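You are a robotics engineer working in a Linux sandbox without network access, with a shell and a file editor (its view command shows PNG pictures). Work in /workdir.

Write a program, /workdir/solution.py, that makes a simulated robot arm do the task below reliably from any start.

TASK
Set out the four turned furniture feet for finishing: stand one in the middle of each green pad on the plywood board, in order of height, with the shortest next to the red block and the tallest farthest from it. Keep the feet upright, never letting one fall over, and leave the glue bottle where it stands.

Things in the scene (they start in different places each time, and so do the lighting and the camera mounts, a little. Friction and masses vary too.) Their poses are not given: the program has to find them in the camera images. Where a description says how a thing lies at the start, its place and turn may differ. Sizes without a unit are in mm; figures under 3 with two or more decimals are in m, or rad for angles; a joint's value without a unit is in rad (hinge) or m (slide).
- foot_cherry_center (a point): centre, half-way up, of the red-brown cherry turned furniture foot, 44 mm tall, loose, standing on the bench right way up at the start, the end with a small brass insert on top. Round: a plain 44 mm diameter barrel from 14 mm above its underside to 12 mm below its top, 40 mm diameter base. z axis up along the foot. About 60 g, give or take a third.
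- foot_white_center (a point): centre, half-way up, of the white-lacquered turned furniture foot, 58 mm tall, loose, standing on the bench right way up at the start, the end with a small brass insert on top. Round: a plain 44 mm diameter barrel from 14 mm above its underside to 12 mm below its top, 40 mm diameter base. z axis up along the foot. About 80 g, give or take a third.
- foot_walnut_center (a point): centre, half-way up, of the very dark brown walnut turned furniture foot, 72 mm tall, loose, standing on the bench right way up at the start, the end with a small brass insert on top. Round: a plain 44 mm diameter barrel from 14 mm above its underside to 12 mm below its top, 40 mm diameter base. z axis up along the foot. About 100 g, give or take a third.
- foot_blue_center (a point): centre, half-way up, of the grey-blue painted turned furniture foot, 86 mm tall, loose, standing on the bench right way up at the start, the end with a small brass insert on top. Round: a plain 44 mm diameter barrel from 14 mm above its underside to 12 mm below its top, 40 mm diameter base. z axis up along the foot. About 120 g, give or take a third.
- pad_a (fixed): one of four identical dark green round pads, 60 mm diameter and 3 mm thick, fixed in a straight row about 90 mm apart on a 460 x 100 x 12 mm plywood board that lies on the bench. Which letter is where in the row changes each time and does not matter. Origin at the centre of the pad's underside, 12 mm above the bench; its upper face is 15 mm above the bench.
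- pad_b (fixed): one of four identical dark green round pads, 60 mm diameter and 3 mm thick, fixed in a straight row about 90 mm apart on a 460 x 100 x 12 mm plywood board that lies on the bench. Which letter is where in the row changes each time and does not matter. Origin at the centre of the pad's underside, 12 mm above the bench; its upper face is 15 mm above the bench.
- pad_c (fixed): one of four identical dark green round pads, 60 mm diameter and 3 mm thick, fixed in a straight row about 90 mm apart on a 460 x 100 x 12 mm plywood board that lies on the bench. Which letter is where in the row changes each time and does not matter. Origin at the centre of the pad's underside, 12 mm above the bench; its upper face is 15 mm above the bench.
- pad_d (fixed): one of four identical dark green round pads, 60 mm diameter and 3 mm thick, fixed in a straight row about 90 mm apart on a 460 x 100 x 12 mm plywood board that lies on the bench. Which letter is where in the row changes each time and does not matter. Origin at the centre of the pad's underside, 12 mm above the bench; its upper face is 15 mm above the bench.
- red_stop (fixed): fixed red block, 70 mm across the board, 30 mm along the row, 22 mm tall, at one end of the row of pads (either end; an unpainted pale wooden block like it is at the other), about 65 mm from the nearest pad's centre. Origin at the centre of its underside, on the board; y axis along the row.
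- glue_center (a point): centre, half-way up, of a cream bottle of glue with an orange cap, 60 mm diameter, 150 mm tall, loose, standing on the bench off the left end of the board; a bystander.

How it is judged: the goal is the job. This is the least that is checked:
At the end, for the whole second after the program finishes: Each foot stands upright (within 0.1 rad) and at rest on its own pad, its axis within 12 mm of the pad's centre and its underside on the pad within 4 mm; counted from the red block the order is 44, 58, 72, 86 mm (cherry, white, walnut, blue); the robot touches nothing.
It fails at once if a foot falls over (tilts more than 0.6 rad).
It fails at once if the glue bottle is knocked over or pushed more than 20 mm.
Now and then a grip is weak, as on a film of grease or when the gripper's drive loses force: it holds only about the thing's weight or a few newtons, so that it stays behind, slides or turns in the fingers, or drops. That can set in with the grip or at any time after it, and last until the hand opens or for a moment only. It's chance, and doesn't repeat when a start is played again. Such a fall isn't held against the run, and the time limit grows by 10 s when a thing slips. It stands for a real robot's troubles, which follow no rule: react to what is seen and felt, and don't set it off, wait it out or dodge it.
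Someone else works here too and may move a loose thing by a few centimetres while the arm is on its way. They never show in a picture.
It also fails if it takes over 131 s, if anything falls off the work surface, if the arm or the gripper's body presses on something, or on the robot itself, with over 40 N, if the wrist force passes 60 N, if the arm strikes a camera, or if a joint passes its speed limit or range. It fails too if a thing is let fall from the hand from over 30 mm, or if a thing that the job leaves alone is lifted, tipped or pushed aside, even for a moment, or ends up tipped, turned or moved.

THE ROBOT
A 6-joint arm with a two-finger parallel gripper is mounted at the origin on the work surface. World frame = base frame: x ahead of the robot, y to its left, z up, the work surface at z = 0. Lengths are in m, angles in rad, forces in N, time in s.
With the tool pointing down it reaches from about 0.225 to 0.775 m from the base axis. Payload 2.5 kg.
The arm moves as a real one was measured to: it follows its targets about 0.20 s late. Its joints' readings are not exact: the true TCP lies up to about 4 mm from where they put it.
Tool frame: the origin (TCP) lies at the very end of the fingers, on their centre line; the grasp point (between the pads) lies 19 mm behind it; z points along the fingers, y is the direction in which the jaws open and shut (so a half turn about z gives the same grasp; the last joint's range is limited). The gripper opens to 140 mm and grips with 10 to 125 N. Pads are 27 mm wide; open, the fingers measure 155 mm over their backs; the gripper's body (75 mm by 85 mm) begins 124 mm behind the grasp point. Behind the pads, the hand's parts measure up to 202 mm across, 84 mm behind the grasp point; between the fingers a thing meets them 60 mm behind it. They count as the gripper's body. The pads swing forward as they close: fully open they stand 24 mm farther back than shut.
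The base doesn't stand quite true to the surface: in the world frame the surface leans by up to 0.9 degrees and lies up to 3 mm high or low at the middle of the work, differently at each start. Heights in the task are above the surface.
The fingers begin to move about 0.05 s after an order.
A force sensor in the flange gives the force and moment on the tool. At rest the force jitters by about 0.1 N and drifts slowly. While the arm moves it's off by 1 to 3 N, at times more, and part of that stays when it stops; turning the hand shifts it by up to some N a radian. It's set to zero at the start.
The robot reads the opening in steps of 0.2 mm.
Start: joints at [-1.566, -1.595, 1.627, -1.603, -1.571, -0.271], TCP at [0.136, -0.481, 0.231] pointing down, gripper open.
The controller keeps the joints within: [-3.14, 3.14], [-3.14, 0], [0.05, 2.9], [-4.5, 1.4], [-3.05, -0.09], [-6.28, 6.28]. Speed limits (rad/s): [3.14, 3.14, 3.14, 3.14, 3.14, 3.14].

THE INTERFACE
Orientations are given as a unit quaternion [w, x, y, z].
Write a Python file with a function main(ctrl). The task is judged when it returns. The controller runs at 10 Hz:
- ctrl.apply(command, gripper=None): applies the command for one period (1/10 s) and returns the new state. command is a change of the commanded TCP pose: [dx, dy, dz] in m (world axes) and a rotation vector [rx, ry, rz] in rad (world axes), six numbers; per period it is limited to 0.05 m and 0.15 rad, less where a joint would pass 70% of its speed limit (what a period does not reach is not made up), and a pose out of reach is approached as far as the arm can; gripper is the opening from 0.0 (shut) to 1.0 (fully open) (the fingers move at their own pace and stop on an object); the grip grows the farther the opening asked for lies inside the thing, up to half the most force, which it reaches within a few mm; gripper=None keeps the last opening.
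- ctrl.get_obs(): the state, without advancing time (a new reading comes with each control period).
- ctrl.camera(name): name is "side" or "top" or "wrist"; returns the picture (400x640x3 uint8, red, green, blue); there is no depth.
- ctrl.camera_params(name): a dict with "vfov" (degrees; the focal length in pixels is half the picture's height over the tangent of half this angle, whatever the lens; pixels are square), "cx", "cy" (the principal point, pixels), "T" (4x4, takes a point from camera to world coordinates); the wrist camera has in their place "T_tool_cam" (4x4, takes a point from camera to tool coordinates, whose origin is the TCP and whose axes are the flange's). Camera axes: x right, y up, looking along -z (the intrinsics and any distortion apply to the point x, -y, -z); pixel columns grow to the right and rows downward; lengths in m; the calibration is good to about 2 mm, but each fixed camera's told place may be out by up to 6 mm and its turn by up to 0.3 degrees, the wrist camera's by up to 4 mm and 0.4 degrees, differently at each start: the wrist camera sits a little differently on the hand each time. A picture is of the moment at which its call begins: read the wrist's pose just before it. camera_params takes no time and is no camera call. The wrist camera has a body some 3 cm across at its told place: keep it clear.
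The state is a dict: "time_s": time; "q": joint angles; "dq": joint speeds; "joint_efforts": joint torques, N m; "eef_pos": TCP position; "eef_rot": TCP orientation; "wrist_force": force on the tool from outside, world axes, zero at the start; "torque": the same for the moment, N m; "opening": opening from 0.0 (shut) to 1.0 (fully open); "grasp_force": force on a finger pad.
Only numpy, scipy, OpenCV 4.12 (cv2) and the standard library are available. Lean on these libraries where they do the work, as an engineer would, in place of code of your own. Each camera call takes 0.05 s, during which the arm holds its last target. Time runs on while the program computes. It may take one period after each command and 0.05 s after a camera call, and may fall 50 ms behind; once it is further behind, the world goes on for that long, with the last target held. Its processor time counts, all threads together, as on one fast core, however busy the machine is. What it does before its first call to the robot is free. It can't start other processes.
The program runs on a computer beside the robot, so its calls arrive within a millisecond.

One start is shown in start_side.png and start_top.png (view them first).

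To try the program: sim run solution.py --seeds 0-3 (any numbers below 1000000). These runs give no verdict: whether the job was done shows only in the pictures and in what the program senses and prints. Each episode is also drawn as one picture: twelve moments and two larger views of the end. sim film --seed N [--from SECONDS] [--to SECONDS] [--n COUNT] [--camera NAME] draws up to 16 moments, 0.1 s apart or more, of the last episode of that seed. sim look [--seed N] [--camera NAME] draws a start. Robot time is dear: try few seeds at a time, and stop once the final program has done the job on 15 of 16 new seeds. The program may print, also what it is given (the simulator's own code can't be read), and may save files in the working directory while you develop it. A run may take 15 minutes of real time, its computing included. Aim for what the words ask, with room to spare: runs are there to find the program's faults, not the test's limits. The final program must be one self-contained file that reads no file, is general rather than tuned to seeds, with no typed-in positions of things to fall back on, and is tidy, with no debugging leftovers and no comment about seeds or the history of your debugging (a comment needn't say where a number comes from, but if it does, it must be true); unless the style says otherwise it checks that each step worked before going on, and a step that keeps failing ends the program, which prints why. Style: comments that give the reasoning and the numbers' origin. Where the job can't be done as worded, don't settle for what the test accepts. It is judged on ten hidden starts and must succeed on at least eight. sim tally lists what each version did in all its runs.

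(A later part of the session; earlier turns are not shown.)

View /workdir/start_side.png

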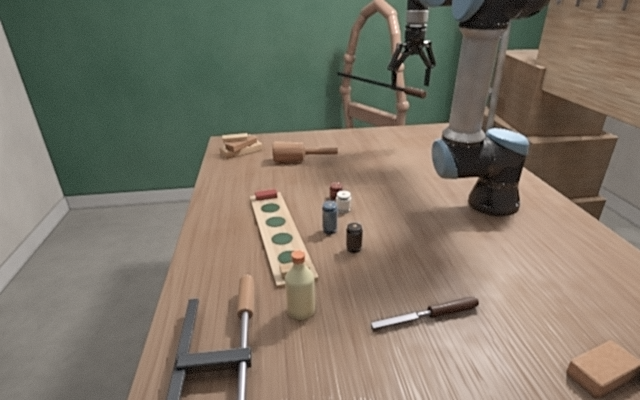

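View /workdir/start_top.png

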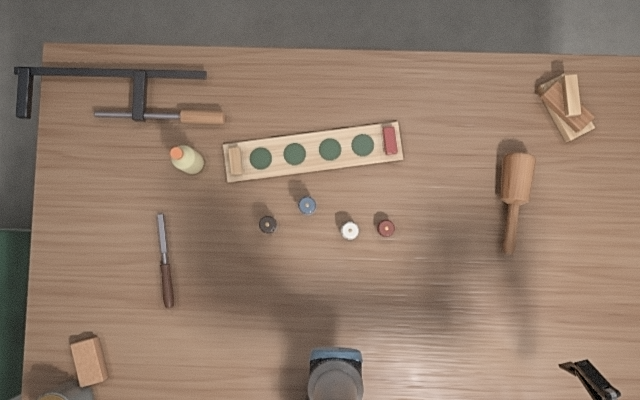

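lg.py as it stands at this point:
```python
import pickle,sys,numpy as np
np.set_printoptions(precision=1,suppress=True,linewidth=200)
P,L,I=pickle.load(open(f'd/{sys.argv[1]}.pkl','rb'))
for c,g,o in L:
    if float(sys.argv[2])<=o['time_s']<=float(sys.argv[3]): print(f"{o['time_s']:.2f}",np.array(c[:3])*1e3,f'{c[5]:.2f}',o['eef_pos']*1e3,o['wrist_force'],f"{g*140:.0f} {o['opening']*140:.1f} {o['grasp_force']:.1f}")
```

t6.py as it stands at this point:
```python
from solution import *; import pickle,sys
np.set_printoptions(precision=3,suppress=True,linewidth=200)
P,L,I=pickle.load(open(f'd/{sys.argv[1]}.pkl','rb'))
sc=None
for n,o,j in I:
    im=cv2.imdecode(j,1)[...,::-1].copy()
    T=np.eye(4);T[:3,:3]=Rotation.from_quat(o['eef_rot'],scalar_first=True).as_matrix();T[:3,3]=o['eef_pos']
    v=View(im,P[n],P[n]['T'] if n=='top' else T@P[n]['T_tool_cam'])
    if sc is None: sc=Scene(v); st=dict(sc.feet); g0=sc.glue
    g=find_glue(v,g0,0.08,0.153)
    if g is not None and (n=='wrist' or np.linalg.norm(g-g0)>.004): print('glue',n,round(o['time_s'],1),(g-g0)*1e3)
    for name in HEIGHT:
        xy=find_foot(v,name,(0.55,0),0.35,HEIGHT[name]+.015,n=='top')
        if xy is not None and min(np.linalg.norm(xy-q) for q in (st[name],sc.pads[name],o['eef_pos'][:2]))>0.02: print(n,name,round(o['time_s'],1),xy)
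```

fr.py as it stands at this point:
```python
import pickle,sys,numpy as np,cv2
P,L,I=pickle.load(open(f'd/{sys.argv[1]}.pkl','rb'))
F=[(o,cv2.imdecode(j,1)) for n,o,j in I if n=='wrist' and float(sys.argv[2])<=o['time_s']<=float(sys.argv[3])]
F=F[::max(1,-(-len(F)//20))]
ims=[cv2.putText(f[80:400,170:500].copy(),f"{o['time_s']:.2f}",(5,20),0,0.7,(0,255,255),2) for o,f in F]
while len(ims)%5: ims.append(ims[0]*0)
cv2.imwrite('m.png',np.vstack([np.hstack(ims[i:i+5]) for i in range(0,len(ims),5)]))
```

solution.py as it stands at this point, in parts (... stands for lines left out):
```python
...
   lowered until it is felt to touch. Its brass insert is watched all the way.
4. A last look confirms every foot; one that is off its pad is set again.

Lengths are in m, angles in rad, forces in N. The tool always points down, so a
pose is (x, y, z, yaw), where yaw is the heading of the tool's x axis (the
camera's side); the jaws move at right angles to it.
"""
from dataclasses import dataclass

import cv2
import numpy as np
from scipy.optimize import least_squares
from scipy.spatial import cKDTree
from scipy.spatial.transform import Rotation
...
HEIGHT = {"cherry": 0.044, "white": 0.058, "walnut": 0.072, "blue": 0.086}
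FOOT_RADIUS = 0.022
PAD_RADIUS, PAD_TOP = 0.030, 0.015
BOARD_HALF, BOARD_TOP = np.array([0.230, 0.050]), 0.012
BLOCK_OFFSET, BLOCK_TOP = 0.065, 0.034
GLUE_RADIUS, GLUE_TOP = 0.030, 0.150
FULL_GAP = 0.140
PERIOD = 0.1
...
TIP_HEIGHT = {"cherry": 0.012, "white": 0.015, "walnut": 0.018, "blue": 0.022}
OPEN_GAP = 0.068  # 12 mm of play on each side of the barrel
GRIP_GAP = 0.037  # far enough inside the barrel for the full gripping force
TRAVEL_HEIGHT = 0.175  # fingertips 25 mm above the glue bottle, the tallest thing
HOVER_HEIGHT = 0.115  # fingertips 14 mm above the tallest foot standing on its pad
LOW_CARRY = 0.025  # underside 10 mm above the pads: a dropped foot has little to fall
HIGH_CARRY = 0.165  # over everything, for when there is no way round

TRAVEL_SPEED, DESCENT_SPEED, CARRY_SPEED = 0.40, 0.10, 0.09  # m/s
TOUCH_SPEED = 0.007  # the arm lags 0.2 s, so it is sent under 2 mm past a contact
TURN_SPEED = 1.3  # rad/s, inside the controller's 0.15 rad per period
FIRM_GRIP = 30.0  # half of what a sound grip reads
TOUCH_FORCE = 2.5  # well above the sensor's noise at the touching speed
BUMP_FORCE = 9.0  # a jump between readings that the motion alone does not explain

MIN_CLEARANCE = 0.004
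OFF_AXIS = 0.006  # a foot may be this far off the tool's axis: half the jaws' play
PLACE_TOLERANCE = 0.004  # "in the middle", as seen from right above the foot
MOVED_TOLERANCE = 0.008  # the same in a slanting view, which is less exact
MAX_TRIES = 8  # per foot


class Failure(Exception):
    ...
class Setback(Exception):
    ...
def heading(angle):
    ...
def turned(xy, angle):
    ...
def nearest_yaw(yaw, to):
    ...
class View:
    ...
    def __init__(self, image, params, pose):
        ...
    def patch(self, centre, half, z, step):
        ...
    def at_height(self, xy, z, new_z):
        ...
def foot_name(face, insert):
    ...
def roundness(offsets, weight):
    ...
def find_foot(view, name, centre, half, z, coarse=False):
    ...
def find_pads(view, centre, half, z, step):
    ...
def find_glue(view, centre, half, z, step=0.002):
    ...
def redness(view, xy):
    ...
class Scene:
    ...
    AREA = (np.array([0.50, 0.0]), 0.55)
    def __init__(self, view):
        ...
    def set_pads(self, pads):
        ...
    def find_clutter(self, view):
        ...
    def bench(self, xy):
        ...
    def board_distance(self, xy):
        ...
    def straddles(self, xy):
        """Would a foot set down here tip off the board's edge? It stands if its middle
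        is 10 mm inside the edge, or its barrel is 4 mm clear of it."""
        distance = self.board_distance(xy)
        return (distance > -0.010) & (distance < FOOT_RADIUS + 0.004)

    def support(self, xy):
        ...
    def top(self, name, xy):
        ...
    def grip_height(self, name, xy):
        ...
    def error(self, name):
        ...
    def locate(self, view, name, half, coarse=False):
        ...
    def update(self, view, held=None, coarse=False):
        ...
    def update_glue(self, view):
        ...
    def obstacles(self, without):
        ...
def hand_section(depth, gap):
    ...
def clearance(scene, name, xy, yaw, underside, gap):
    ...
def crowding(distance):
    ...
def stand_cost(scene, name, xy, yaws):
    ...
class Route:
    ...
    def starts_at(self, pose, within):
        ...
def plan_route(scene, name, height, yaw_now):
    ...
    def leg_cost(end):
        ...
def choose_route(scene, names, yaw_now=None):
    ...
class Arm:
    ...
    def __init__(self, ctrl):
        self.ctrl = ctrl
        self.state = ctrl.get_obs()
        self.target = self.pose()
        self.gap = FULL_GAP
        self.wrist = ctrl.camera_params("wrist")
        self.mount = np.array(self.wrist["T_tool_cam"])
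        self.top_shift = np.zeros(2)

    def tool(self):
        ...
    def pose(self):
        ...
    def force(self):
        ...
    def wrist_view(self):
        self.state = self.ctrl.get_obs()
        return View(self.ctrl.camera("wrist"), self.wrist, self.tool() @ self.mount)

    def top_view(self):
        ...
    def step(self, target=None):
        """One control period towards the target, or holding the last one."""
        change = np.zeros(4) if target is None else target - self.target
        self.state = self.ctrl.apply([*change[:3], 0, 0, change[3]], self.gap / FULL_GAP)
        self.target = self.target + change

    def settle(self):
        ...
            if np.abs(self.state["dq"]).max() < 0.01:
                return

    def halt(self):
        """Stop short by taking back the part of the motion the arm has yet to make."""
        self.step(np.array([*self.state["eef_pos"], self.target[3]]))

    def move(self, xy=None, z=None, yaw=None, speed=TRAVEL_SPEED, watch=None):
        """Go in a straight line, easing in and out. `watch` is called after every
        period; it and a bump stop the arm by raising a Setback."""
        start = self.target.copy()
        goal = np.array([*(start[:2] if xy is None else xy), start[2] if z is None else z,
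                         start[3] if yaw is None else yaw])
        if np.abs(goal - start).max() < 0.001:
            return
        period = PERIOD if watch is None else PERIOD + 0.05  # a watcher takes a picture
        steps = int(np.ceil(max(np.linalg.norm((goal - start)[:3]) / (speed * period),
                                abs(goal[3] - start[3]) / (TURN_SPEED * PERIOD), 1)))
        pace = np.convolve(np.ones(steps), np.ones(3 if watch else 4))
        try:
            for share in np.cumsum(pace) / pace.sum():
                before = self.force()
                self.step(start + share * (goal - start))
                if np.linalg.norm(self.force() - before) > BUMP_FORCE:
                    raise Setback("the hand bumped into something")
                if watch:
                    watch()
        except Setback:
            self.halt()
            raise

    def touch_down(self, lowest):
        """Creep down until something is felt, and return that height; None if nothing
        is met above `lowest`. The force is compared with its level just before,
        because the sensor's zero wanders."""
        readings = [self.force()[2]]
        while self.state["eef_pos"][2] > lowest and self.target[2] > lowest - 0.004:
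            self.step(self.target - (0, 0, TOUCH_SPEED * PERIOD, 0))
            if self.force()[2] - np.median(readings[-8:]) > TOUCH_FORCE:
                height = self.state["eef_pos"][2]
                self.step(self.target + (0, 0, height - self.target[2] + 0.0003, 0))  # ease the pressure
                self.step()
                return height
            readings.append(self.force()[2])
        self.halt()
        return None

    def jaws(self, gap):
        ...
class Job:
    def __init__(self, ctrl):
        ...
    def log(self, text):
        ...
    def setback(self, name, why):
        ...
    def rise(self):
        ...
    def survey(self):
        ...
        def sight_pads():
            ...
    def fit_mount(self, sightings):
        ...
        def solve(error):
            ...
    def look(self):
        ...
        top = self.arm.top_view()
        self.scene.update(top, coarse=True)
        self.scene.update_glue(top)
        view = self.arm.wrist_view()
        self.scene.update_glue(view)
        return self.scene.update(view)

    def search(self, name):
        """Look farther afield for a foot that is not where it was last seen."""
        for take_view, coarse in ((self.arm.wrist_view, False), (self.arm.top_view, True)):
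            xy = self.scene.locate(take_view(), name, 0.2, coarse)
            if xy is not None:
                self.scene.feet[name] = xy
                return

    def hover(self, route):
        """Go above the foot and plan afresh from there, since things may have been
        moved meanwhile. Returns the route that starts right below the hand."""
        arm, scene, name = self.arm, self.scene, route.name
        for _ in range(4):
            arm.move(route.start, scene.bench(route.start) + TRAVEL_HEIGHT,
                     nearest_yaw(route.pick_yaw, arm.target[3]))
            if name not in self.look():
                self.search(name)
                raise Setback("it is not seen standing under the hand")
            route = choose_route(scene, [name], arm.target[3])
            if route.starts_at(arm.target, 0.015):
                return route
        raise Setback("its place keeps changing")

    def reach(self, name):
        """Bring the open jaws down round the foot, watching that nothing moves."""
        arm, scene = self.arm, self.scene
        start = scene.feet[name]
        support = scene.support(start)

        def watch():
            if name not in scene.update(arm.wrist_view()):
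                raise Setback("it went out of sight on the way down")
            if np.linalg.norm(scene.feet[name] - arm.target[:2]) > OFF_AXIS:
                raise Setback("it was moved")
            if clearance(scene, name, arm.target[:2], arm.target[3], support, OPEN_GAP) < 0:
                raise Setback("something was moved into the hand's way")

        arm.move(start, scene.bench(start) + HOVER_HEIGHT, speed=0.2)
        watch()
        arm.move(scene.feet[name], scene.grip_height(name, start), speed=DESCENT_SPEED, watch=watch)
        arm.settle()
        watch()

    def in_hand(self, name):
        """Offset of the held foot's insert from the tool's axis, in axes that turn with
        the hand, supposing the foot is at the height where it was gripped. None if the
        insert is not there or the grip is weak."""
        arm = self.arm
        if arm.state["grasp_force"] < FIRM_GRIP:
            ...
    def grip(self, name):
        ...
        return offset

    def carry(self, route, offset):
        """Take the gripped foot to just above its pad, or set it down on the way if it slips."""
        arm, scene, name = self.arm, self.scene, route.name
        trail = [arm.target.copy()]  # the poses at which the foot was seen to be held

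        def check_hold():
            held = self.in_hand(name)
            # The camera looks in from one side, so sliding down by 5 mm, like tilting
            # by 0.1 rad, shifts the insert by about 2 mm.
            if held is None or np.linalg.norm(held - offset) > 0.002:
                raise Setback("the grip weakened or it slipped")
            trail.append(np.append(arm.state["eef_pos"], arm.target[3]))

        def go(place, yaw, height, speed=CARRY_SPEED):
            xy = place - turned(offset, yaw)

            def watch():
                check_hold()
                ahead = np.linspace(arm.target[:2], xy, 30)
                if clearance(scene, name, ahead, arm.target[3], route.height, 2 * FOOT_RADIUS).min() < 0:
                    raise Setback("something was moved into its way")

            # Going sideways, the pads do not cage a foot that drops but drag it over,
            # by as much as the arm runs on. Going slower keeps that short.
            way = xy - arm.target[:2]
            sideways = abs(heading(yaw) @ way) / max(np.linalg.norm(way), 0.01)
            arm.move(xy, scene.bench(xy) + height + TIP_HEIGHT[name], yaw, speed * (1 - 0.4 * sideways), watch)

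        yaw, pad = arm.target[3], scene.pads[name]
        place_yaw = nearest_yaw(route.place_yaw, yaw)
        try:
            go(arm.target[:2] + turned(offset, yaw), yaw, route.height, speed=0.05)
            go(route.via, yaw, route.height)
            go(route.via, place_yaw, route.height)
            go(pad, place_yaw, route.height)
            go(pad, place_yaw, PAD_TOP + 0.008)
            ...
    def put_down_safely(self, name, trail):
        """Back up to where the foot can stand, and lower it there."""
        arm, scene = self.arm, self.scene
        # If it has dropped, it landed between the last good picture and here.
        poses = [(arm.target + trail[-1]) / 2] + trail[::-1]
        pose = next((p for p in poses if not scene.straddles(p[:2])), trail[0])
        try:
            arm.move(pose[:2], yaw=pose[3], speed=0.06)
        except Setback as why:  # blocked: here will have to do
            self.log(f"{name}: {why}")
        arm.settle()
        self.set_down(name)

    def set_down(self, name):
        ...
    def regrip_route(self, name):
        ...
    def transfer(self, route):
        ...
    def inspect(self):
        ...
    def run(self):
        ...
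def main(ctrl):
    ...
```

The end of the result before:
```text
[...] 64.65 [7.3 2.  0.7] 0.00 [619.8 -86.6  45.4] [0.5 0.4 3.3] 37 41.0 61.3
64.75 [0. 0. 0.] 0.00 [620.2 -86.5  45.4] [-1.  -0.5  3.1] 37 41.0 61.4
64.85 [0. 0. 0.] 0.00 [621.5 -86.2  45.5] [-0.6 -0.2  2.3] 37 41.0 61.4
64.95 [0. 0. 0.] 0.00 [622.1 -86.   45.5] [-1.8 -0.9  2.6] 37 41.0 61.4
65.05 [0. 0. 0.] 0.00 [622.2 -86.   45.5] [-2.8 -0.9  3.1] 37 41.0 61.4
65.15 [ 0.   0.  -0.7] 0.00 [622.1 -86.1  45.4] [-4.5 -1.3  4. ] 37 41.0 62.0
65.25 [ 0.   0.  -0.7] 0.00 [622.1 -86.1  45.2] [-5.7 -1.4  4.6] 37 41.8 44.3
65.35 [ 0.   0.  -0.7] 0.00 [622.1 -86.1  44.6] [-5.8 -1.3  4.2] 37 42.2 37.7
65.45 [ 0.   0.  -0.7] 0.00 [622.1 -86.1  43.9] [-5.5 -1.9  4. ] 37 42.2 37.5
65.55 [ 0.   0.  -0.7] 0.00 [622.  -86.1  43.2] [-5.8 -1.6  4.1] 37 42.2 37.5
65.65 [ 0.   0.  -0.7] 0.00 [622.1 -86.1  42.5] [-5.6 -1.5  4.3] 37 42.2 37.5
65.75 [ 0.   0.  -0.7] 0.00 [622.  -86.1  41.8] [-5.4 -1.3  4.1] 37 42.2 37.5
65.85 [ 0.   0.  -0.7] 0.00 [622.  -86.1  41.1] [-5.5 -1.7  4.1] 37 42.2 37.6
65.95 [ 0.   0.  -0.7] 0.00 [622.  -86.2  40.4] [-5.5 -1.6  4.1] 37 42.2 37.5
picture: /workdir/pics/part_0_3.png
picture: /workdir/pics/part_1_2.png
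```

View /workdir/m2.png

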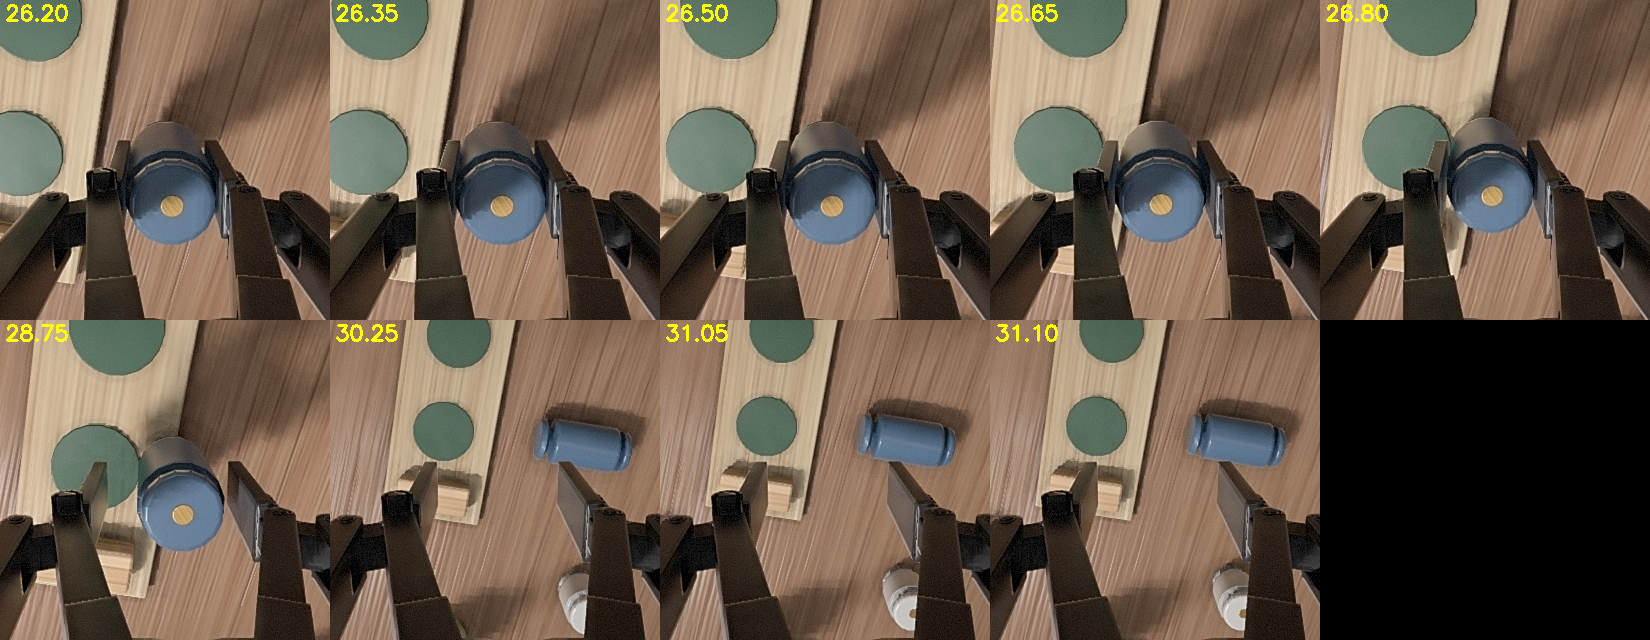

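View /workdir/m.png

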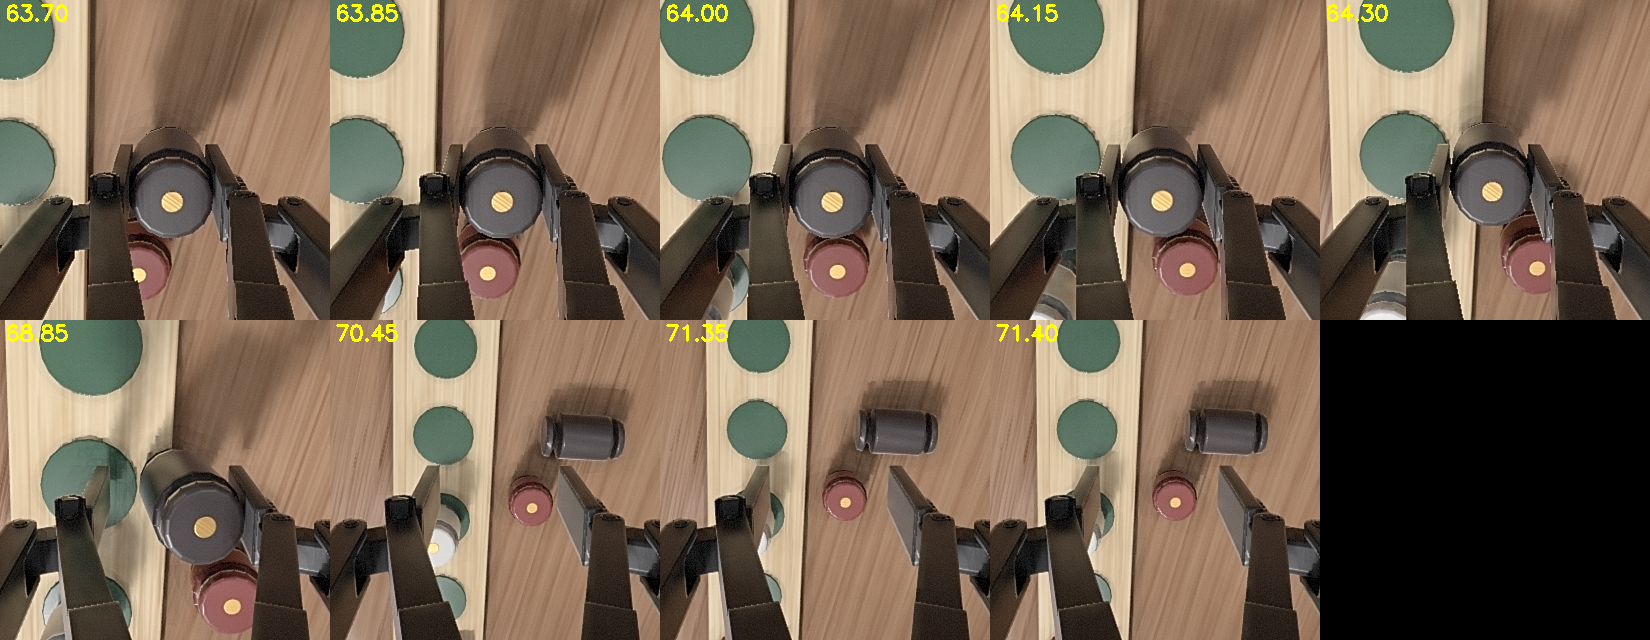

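```bash
cd /workdir; python3 - <<'E'
s=open('solution.py').read()
def rep(a,b):
    global s
    assert s.count(a)==1,a
    s=s.replace(a,b)
a=s.index("    def move(self"); b=s.index("    def touch_down")
s=s[:a]+'''    def bumped(self):
        """Has the force just jumped away from its recent level? A jump back is a relief."""
        *earlier, before, now = self.forces
        level = np.median([*earlier, before], axis=0)
        return (np.linalg.norm(now - before) > BUMP_FORCE
                and np.linalg.norm(now - level) > np.linalg.norm(before - level))

    def move(self, xy=None, z=None, yaw=None, speed=TRAVEL_SPEED, watch=None):
        """Go in a straight line, easing in and out. `speed` is a number or a function
        of the place. `watch` is called after every period; it and a bump stop the arm
        by raising a Setback."""
        start = self.target.copy()
        way = np.array([*(start[:2] if xy is None else xy), start[2] if z is None else z,
                        start[3] if yaw is None else yaw]) - start
        if np.abs(way).max() < 0.001:
            return
        period = PERIOD if watch is None else PERIOD + 0.04  # most periods then add a picture
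        pace = []  # the share of the way covered in each period
        while sum(pace) < 1:
            limit = speed((start + sum(pace) * way)[:2]) if callable(speed) else speed
            pace.append(1 / max(np.linalg.norm(way[:3]) / (limit * period), abs(way[3]) / (TURN_SPEED * PERIOD)))
        pace = np.convolve(pace, np.ones(3 if watch else 4))
        try:
            for share in np.cumsum(pace) / pace.sum():
                self.step(start + share * way)
                if self.bumped():
                    raise Setback("the hand bumped into something")
                if watch:
                    watch()
        except Setback:
            self.halt()
            raise

'''+s[b:]
rep('''        self.target = self.target + change
''','''        self.target = self.target + change
        self.forces.append(self.force())
''')
rep('''        self.top_shift = np.zeros(2)
''','''        self.top_shift = np.zeros(2)  # correction to the top camera's told place
        self.forces = deque([self.force()], maxlen=10)
        self.last_pictured = self.state
''')
rep("from dataclasses","from collections import deque\nfrom dataclasses")
rep('''        self.state = self.ctrl.get_obs()
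        return View(self.ctrl.camera("wrist"), self.wrist, self.tool() @ self.mount)
''','''        self.last_pictured = self.state = self.ctrl.get_obs()
        return View(self.ctrl.camera("wrist"), self.wrist, self.tool() @ self.mount)

    def picture_due(self):
        """A picture holds the arm up for 0.05 s, so when it moves slowly across the
        bench, one in every second period will do."""
        moved = np.subtract(self.state["eef_pos"], self.last_pictured["eef_pos"])[:2]
        return np.linalg.norm(moved) > 0.008 or self.state["time_s"] - self.last_pictured["time_s"] > 0.2
''')
rep('''TRAVEL_SPEED, DESCENT_SPEED, CARRY_SPEED = 0.40, 0.10, 0.09  # m/s
''','''TRAVEL_SPEED, DESCENT_SPEED, CARRY_SPEED = 0.40, 0.09, 0.10  # m/s
# A foot that drops by the board can jam against its edge or a pad's before the arm
# stops. At 0.08 m/s that gave 52 N, so there it goes at half that speed.
BOARD_SPEED = 0.04
''')
rep('''        def watch():
            if name not in scene.update(arm.wrist_view()):''','''        def check():
            if name not in scene.update(arm.wrist_view()):''')
rep('''        arm.move(start, scene.bench(start) + HOVER_HEIGHT, speed=0.2)
        watch()
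        arm.move(scene.feet[name], scene.grip_height(name, start), speed=DESCENT_SPEED, watch=watch)
        arm.settle()
        watch()
''','''        arm.move(start, scene.bench(start) + HOVER_HEIGHT, speed=0.2)
        check()
        arm.move(scene.feet[name], scene.grip_height(name, start), speed=DESCENT_SPEED,
                 watch=lambda: arm.picture_due() and check())
        arm.settle()
        check()
''')
rep('''                check_hold()
                ahead =''','''                if arm.picture_due() or arm.state["grasp_force"] < FIRM_GRIP:
                    check_hold()
                ahead =''')
rep('''            # Going sideways, the pads do not cage a foot that drops but drag it over,
            # by as much as the arm runs on. Going slower keeps that short.
            way = xy - arm.target[:2]
            sideways = abs(heading(yaw) @ way) / max(np.linalg.norm(way), 0.01)
            arm.move(xy, scene.bench(xy) + height + TIP_HEIGHT[name], yaw, speed * (1 - 0.4 * sideways), watch)
''','''            way = xy - arm.target[:2]
            direction = way / max(np.linalg.norm(way), 0.01)

            def speed_at(point):
                if scene.board_distance(point + RUN_ON * direction) < FOOT_RADIUS:
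                    return BOARD_SPEED
                # Going sideways, the pads do not cage a foot that drops but drag it over,
                # by as much as the arm runs on. Going slower keeps that short.
                return speed * (1 - 0.45 * abs(heading(yaw) @ direction))

            arm.move(xy, scene.bench(xy) + height + TIP_HEIGHT[name], yaw, speed_at, watch)
''')
rep("MIN_CLEARANCE = 0.004","RUN_ON = 0.030  # how far the arm goes at the carrying speed between a slip and standstill\nMIN_CLEARANCE = 0.004")
rep('''It stands if its middle
        is 10 mm inside the edge, or its barrel is 4 mm clear of it."""''','''It is safe with its whole
        base on the board, or with its barrel 4 mm clear of it."""''')
rep("distance > -0.010","distance > -0.020")
rep('''            arm.move(pose[:2], yaw=pose[3], speed=0.06)
''','''            # The grip may have come back with the foot on the ground: lift it 2 mm clear.
            arm.move(z=arm.target[2] + 0.002, xy=pose[:2], yaw=pose[3], speed=0.05)
''')
rep("arm.move(z=arm.target[2] + 0.002, xy=pose[:2], yaw=pose[3], speed=0.05)","arm.move(pose[:2], arm.target[2] + 0.002, pose[3], speed=0.05)")
a=s.index("    def search(self"); b=s.index("    def hover")
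s=s[:a]+'''    def search(self, name):
        """Look farther afield for a foot that is not where it was last seen, from higher
        up and from two sides, as the fingers hide part of each picture."""
        arm, scene = self.arm, self.scene
        for turn in (-0.7, 0.7):
            arm.move(0.9 * scene.feet[name], TRAVEL_HEIGHT + 0.08, scene.facing + turn)
            arm.settle()
            xy = scene.locate(arm.wrist_view(), name, 0.2)
            if xy is not None:
                scene.feet[name] = xy
                return
        raise Failure(f"the {name} foot is no longer seen standing; it may have fallen over")

'''+s[b:]
rep('''                raise Setback("it is not seen standing under the hand")''','''                raise Setback("it was not where it had been seen")''')
open('solution.py','w').write(s)
E
sed -i 's/plan = \[(0.075, 2).*/plan = [(0.030, 2), (0.016, 99), (0.022, 2), (0.002, 2)]/; s/> 0.004 and self.scene/> 0.003 and self.scene/' inj.txt
sed -i 's/^        plan = plan\[k:\] + plan\[:k\]/        plan = plan[k:] + plan[:k]/' inj.txt
python3 - <<'E'
s=open('/workdir/inj.txt').read()
s=s.replace("self.plan = dict(zip(HEIGHT, plan));","self.plan = dict(zip(('white','walnut','blue'), plan));")
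open('/workdir/inj.txt','w').write(s)
E
cat solution.py inj.txt rec.txt > dev_inject.py; time sim run dev_inject.py --seeds 2-3
```

```text
seed 2: ran (105.27 s, 0.38 s of it while the program computed)
  peaks (forces smoothed over 0.04 s; joint_speed as a share of its limit): {'wrist_N': 37.35, 'joint_speed': 0.46}; upsets: ['foot_cherry was moved 19 mm at 9.1 s']
  printed:
      17.8 s  surveyed: 15 sightings agree to 0.2 mm, bench at +2.0 mm
      25.3 s  INJECT white for 2 at 0.026
      27.4 s  white: touched +25.5 mm from the expected height
      28.2 s  white: the hand bumped into something
      41.8 s  white: touched +1.2 mm from the expected height
      44.0 s  white: placed
      53.7 s  INJECT walnut for 99 at 0.013
      60.4 s  walnut: touched nothing
      61.1 s  walnut: the hand bumped into something
      67.5 s  walnut: touched +1.2 mm from the expected height
      69.8 s  walnut: placed
      83.4 s  cherry: touched +1.7 mm from the expected height
      85.7 s  cherry: placed
     102.8 s  blue: touched +0.3 mm from the expected height
     103.5 s  blue: something was moved into its way
    Stopped: there is no room for the fingers round the remaining feet or their pads
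    rec 48412
seed 3: stopped at 89.89 s: the force at the wrist passed 60 N (89.89 s)
  peaks (forces smoothed over 0.04 s; joint_speed as a share of its limit): {'wrist_N': 60.62, 'joint_speed': 0.44}; upsets: ['foot_cherry was moved 25 mm at 1.2 s']
  printed:
      17.7 s  surveyed: 13 sightings agree to 0.1 mm, bench at +2.7 mm
      26.5 s  INJECT blue for 99 at 0.015
      33.2 s  blue: touched nothing
      34.0 s  blue: the grip weakened or it slipped
      40.5 s  blue: touched +2.2 mm from the expected height
      42.7 s  blue: placed
      54.9 s  cherry: touched +3.2 mm from the expected height
      57.1 s  cherry: placed
      65.5 s  INJECT walnut for 2 at 0.027
      67.5 s  walnut: touched +25.5 mm from the expected height
      68.2 s  walnut: the grip weakened or it slipped
      75.3 s  walnut: touched +2.2 mm from the expected height
      77.5 s  walnut: placed
      89.5 s  INJECT white for 2 at -0.002
    rec 22383
seed 2 drawn, picture: /workdir/pics/film_11_2.png
seed 3 drawn, picture: /workdir/pics/film_11_3.png
2 run

real	6m28.067s
user	0m0.074s
sys	0m0.022s
```

```bash
cd /workdir; ls -la d; python3 lg.py 22383 88.6 91; python3 lg.py 48412 25 26.6;  python3 lg.py 48412 53.5 55.5; python3 lg.py 48412 97 100; python3 t6.py 48412; python3 fr.py 48412 90 104
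```

View /workdir/m.png

View /workdir/pics/film_11_2.png

```text
total 193568
drwxr-xr-x 2 agent agent     4096 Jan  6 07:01 .
drwxr-xr-x 5 agent agent     4096 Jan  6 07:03 ..
-rw-r--r-- 1 agent agent 24509207 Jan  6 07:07 22383.pkl
-rw-r--r-- 1 agent agent 45742541 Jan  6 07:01 25963.pkl
-rw-r--r-- 1 agent agent 27037001 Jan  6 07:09 48412.pkl
-rw-r--r-- 1 agent agent 42387724 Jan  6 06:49 53738.pkl
-rw-r--r-- 1 agent agent 16133574 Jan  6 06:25 probe.pkl
-rw-r--r-- 1 agent agent 42387724 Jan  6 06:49 s5.pkl
88.65 [ 4.7 -2.6 -0. ] 0.00 [595.4  29.6  42.7] [-3.4 -1.  -1.1] 37 41.0 61.6
88.80 [ 4.7 -2.6 -0. ] 0.00 [601.1  26.4  42.7] [-3.1 -1.1 -1.1] 37 41.0 61.6
88.90 [ 4.7 -2.6 -0. ] 0.00 [604.9  24.3  42.7] [-3.1 -1.2 -0.8] 37 41.0 61.6
89.05 [ 4.7 -2.6 -0. ] 0.00 [610.6  21.2  42.7] [-3.2 -0.9 -0.9] 37 41.0 61.6
89.15 [ 4.7 -2.6 -0. ] -0.00 [614.3  19.2  42.7] [-3.5 -1.2 -1.1] 37 41.0 61.6
89.30 [ 4.7 -2.6 -0. ] 0.00 [620.1  16.   42.7] [-3.2 -1.3 -0.9] 37 41.0 61.6
89.40 [ 4.7 -2.6 -0. ] 0.00 [623.8  14.   42.7] [-3.1 -1.5 -1.3] 37 41.0 61.6
89.55 [ 4.7 -2.6 -0. ] 0.00 [629.5  10.8  42.7] [-3.  -1.2 -0.8] 37 41.0 61.6
89.65 [ 4.7 -2.6 -0. ] 0.00 [633.3   8.7  42.7] [-3.  -1.4 -0.3] 45 44.6 0.0
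89.80 [ 4.7 -2.6 -0. ] 0.00 [637.9   6.6  42.7] [-23.4   9.3  20.3] 45 44.8 11.6
25.05 [3.2 4.6 0. ] 0.00 [ 595.8 -130.8   41.2] [-0.3  1.3 -1.5] 37 41.0 61.6
25.15 [3.2 4.6 0. ] 0.00 [ 598.3 -127.3   41.2] [ 0.1  1.6 -1.5] 37 41.0 61.6
25.30 [3.2 4.6 0. ] 0.00 [ 602.2 -121.7   41.3] [-0.1  1.5 -1.5] 37 41.0 61.6
25.40 [3.2 4.6 0. ] 0.00 [ 604.7 -118.2   41.3] [-0.1  1.4 -0. ] 45 44.6 0.0
25.55 [3.2 4.6 0. ] 0.00 [ 608.5 -112.8   41.5] [-2.7 -0.9  2.7] 45 44.8 1.4
25.65 [3.2 4.6 0. ] 0.00 [ 610.6 -110.1   42. ] [-15.   -7.5  19.1] 37 39.4 52.9
25.75 [-5.9 -8.9  0.5] 0.00 [ 611.9 -108.7   42.4] [-24.  -14.3  23.9] 37 39.2 55.9
25.85 [-0.6 -0.9  0.1] 0.00 [ 611.3 -109.3   42.5] [-15.3  -6.2  15.3] 37 39.0 55.3
25.95 [-1.2 -1.7  0.2] 0.00 [ 610.6 -110.    42.5] [-6.8  1.8  9. ] 37 39.0 55.0
26.05 [-1.9 -2.6  0.3] 0.00 [ 609.7 -111.2   42.3] [ 0.4  1.8 -0.9] 37 39.0 54.6
26.15 [-2.5 -3.4  0.4] 0.00 [ 608.2 -113.4   42.4] [ 0.3  1.7 -1.2] 37 39.0 54.6
26.25 [-2.5 -3.4  0.4] 0.00 [ 606.2 -116.2   42.6] [-0.1  1.5 -1. ] 37 39.0 54.6
26.35 [-1.9 -2.6  0.3] 0.00 [ 603.9 -119.3   43. ] [ 0.3  1.7 -1. ] 37 39.0 54.6
26.45 [-1.2 -1.7  0.2] 0.00 [ 601.9 -122.2   43.3] [ 0.2  1.4 -1.1] 37 39.0 54.6
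26.55 [-0.6 -0.9  0.1] 0.00 [ 600.2 -124.5   43.6] [ 0.1  1.1 -1.3] 37 39.0 54.6
53.55 [5.1 1.9 0. ] 0.00 [602.5 -92.4  44.5] [-0.3 -0.4 -1.4] 37 41.6 61.6
53.70 [5.1 1.9 0. ] 0.00 [608.7 -90.1  44.5] [-0.2 -0.4 -0.7] 37 41.6 61.6
53.80 [5.1 1.9 0. ] 0.00 [612.8 -88.6  44.5] [ 0.2  0.3 -0.1] 45 44.6 0.0
53.95 [5.1 1.9 0. ] 0.00 [619.1 -86.3  44.6] [-0.5 -0.3 -0.1] 45 44.8 0.1
54.05 [5.1 1.9 0. ] 0.00 [622.7 -85.1  44.7] [-11.9  -3.6  11.8] 45 44.8 6.1
54.15 [-9.2 -3.6  0. ] 0.00 [625.2 -85.   45.3] [-28.3  -8.2  29.1] 45 45.0 15.4
54.25 [-1.1 -0.4  0.1] 0.00 [624.5 -85.3  45.4] [-15.5  -4.8  14.8] 45 44.8 8.3
54.35 [-2.2 -0.8  0.1] 0.00 [623.  -85.4  45. ] [-4.8 -2.   3.9] 45 44.8 2.5
54.45 [-3.3 -1.2  0.2] 0.00 [621.1 -85.7  44.8] [-0.1 -0.1 -0.6] 45 44.8 0.1
54.55 [-4.4 -1.6  0.3] 0.00 [618.5 -86.7  45. ] [ 0.   0.  -0.4] 45 44.8 0.3
54.65 [-4.4 -1.6  0.3] 0.00 [615.  -87.9  45.1] [ 0.6  0.5 -0.5] 45 44.8 0.3
54.75 [-4.4 -1.6  0.3] 0.00 [611.  -89.4  45.4] [ 0.   0.1 -0.7] 45 44.8 0.3
54.85 [-4.4 -1.6  0.3] 0.00 [606.7 -90.9  45.7] [ 0.3  0.1 -0.6] 45 44.8 0.4
54.95 [-3.3 -1.2  0.2] 0.00 [602.5 -92.5  46. ] [-0.2  0.  -0.7] 45 44.8 0.4
55.05 [-2.2 -0.8  0.1] 0.00 [598.7 -93.9  46.2] [ 0.1  0.1 -0.2] 45 44.8 0.0
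55.15 [-1.1 -0.4  0.1] 0.00 [595.8 -95.   46.5] [-0.4 -0.5  0.3] 45 44.8 0.0
55.25 [0. 0. 0.] 0.00 [593.8 -95.7  46.6] [ 0.2  0.  -0.2] 45 44.8 0.1
55.35 [0. 0. 0.] 0.00 [592.8 -96.   46.6] [0.  0.1 0. ] 45 44.8 0.1
55.45 [0. 0. 0.] 0.00 [592.4 -96.1  46.7] [ 0.4  0.1 -0.3] 45 44.8 0.1
97.00 [ 2.6 -8.6 -0.1] 0.00 [ 605.3 -142.8   48.1] [-3.1 -0.7 -1.6] 37 42.2 61.6
97.15 [ 1.3 -4.3 -0. ] 0.00 [ 608.3 -152.7   48. ] [-2.8 -0.6 -0.9] 37 42.2 61.6
97.30 [-0. -0. -0.] 0.04 [ 610.1 -158.8   47.9] [-2.7 -1.2 -0.9] 37 42.2 61.6
97.40 [-0. -0. -0.] 0.08 [ 610.6 -160.4   47.9] [-2.9 -1.3 -0.8] 37 42.2 61.6
97.55 [-0. -0. -0.] 0.12 [ 610.8 -161.2   47.9] [-2.5 -0.7 -1.3] 37 42.2 61.6
97.65 [-0. -0. -0.] 0.12 [ 610.8 -161.3   47.9] [-2.1 -1.1 -1.1] 37 42.2 61.6
97.80 [-0. -0. -0.] 0.12 [ 610.7 -161.4   47.9] [-2.8 -0.8 -0.8] 37 42.2 61.6
97.90 [-0. -0. -0.] 0.12 [ 610.7 -161.4   47.9] [-2.6 -1.6 -1.1] 37 42.2 61.6
98.05 [-0.   0.1 -0.1] 0.00 [ 610.7 -161.5   47.9] [-1.8 -1.  -1.2] 37 42.2 61.6
98.15 [0.  0.  0.5] 0.00 [ 610.7 -161.4   47.9] [-2.  -1.3 -0.8] 37 42.2 61.5
98.25 [0.  0.  0.5] 0.00 [ 610.6 -161.4   48.1] [-1.8 -1.3 -0.9] 37 42.2 61.5
98.35 [0.  0.  0.5] 0.00 [ 610.6 -161.4   48.4] [-1.7 -1.  -1. ] 37 42.2 61.6
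98.45 [0.  0.  0.5] 0.00 [ 610.6 -161.4   48.9] [-1.7 -0.8 -0.9] 37 42.2 61.6
98.55 [0. 0. 0.] 0.00 [ 610.6 -161.4   49.3] [-1.9 -0.8 -0.9] 37 42.2 61.6
98.65 [ 0.   0.  -0.7] 0.00 [ 610.6 -161.4   49.6] [-1.8 -1.1 -1. ] 37 42.2 61.6
98.75 [ 0.   0.  -0.7] 0.00 [ 610.6 -161.4   49.4] [-1.8 -1.2 -0.9] 37 42.2 61.6
98.85 [ 0.   0.  -0.7] 0.00 [ 610.6 -161.4   48.9] [-1.7 -1.1 -0.9] 37 42.2 61.6
98.95 [ 0.   0.  -0.7] 0.00 [ 610.6 -161.4   48.3] [-2.  -1.2 -0.6] 37 42.2 61.6
99.05 [ 0.   0.  -0.7] 0.00 [ 610.6 -161.4   47.6] [-1.9 -1.3 -0.8] 37 42.2 61.6
99.15 [ 0.   0.  -0.7] 0.00 [ 610.7 -161.4   46.9] [-1.6 -0.9 -1.1] 37 42.2 61.6
99.25 [ 0.   0.  -0.7] 0.00 [ 610.6 -161.4   46.2] [-1.5 -1.  -0.7] 37 42.2 61.6
99.35 [ 0.   0.  -0.7] 0.00 [ 610.6 -161.4   45.5] [-1.8 -1.1 -0.5] 37 42.2 61.6
99.45 [ 0.   0.  -0.7] 0.00 [ 610.7 -161.4   44.9] [-1.9 -1.4 -0.8] 37 42.2 61.6
99.55 [ 0.   0.  -0.7] 0.00 [ 610.6 -161.4   44.1] [-1.7 -1.3 -0.8] 37 42.2 61.6
99.65 [ 0.   0.  -0.7] 0.00 [ 610.6 -161.4   43.4] [-1.8 -1.2 -0.9] 37 42.2 61.6
99.75 [ 0.   0.  -0.7] 0.00 [ 610.6 -161.4   42.7] [-1.8 -1.1 -0.9] 37 42.2 61.6
99.85 [ 0.   0.  -0.7] 0.00 [ 610.7 -161.4   42. ] [-2.1 -1.1 -0.8] 37 42.2 61.6
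99.95 [ 0.   0.  -0.7] 0.00 [ 610.6 -161.4   41.3] [-1.8 -1.2 -0.7] 37 42.2 61.6
wrist cherry 20.1 [ 0.569 -0.037]
wrist cherry 23.9 [ 0.571 -0.041]
wrist cherry 24.1 [ 0.571 -0.041]
wrist cherry 25.4 [ 0.573 -0.037]
wrist cherry 28.2 [ 0.573 -0.037]
wrist cherry 31.8 [ 0.571 -0.035]
wrist cherry 32.0 [ 0.571 -0.035]
wrist cherry 32.3 [ 0.572 -0.035]
wrist cherry 32.5 [ 0.572 -0.036]
wrist cherry 34.4 [ 0.573 -0.037]
wrist cherry 34.6 [ 0.573 -0.037]
wrist cherry 34.9 [ 0.573 -0.037]
wrist cherry 35.1 [ 0.573 -0.036]
wrist cherry 35.4 [ 0.573 -0.036]
wrist cherry 35.6 [ 0.573 -0.036]
wrist cherry 37.6 [ 0.576 -0.034]
wrist cherry 38.6 [ 0.576 -0.031]
wrist cherry 38.9 [ 0.576 -0.03 ]
wrist cherry 39.1 [ 0.576 -0.029]
wrist cherry 39.4 [ 0.576 -0.029]
wrist cherry 39.6 [ 0.576 -0.028]
wrist cherry 47.5 [ 0.559 -0.04 ]
wrist cherry 47.8 [ 0.559 -0.041]
wrist cherry 50.1 [ 0.559 -0.041]
wrist cherry 50.4 [ 0.559 -0.041]
wrist cherry 50.6 [ 0.56 -0.04]
wrist cherry 50.8 [ 0.56 -0.04]
wrist cherry 51.0 [ 0.561 -0.04 ]
wrist cherry 51.1 [ 0.562 -0.04 ]
wrist cherry 51.3 [ 0.562 -0.039]
wrist cherry 52.8 [ 0.569 -0.037]
wrist cherry 53.0 [ 0.57  -0.036]
wrist cherry 53.3 [ 0.57  -0.036]
wrist cherry 53.5 [ 0.571 -0.036]
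wrist cherry 53.8 [ 0.572 -0.036]
wrist cherry 61.1 [ 0.571 -0.038]
wrist cherry 62.7 [ 0.571 -0.037]
wrist cherry 63.0 [ 0.571 -0.037]
wrist cherry 63.2 [ 0.57  -0.037]
wrist cherry 63.5 [ 0.57  -0.036]
wrist cherry 63.7 [ 0.57  -0.036]
wrist cherry 64.0 [ 0.571 -0.036]
wrist cherry 64.2 [ 0.571 -0.036]
wrist cherry 64.5 [ 0.572 -0.035]
```

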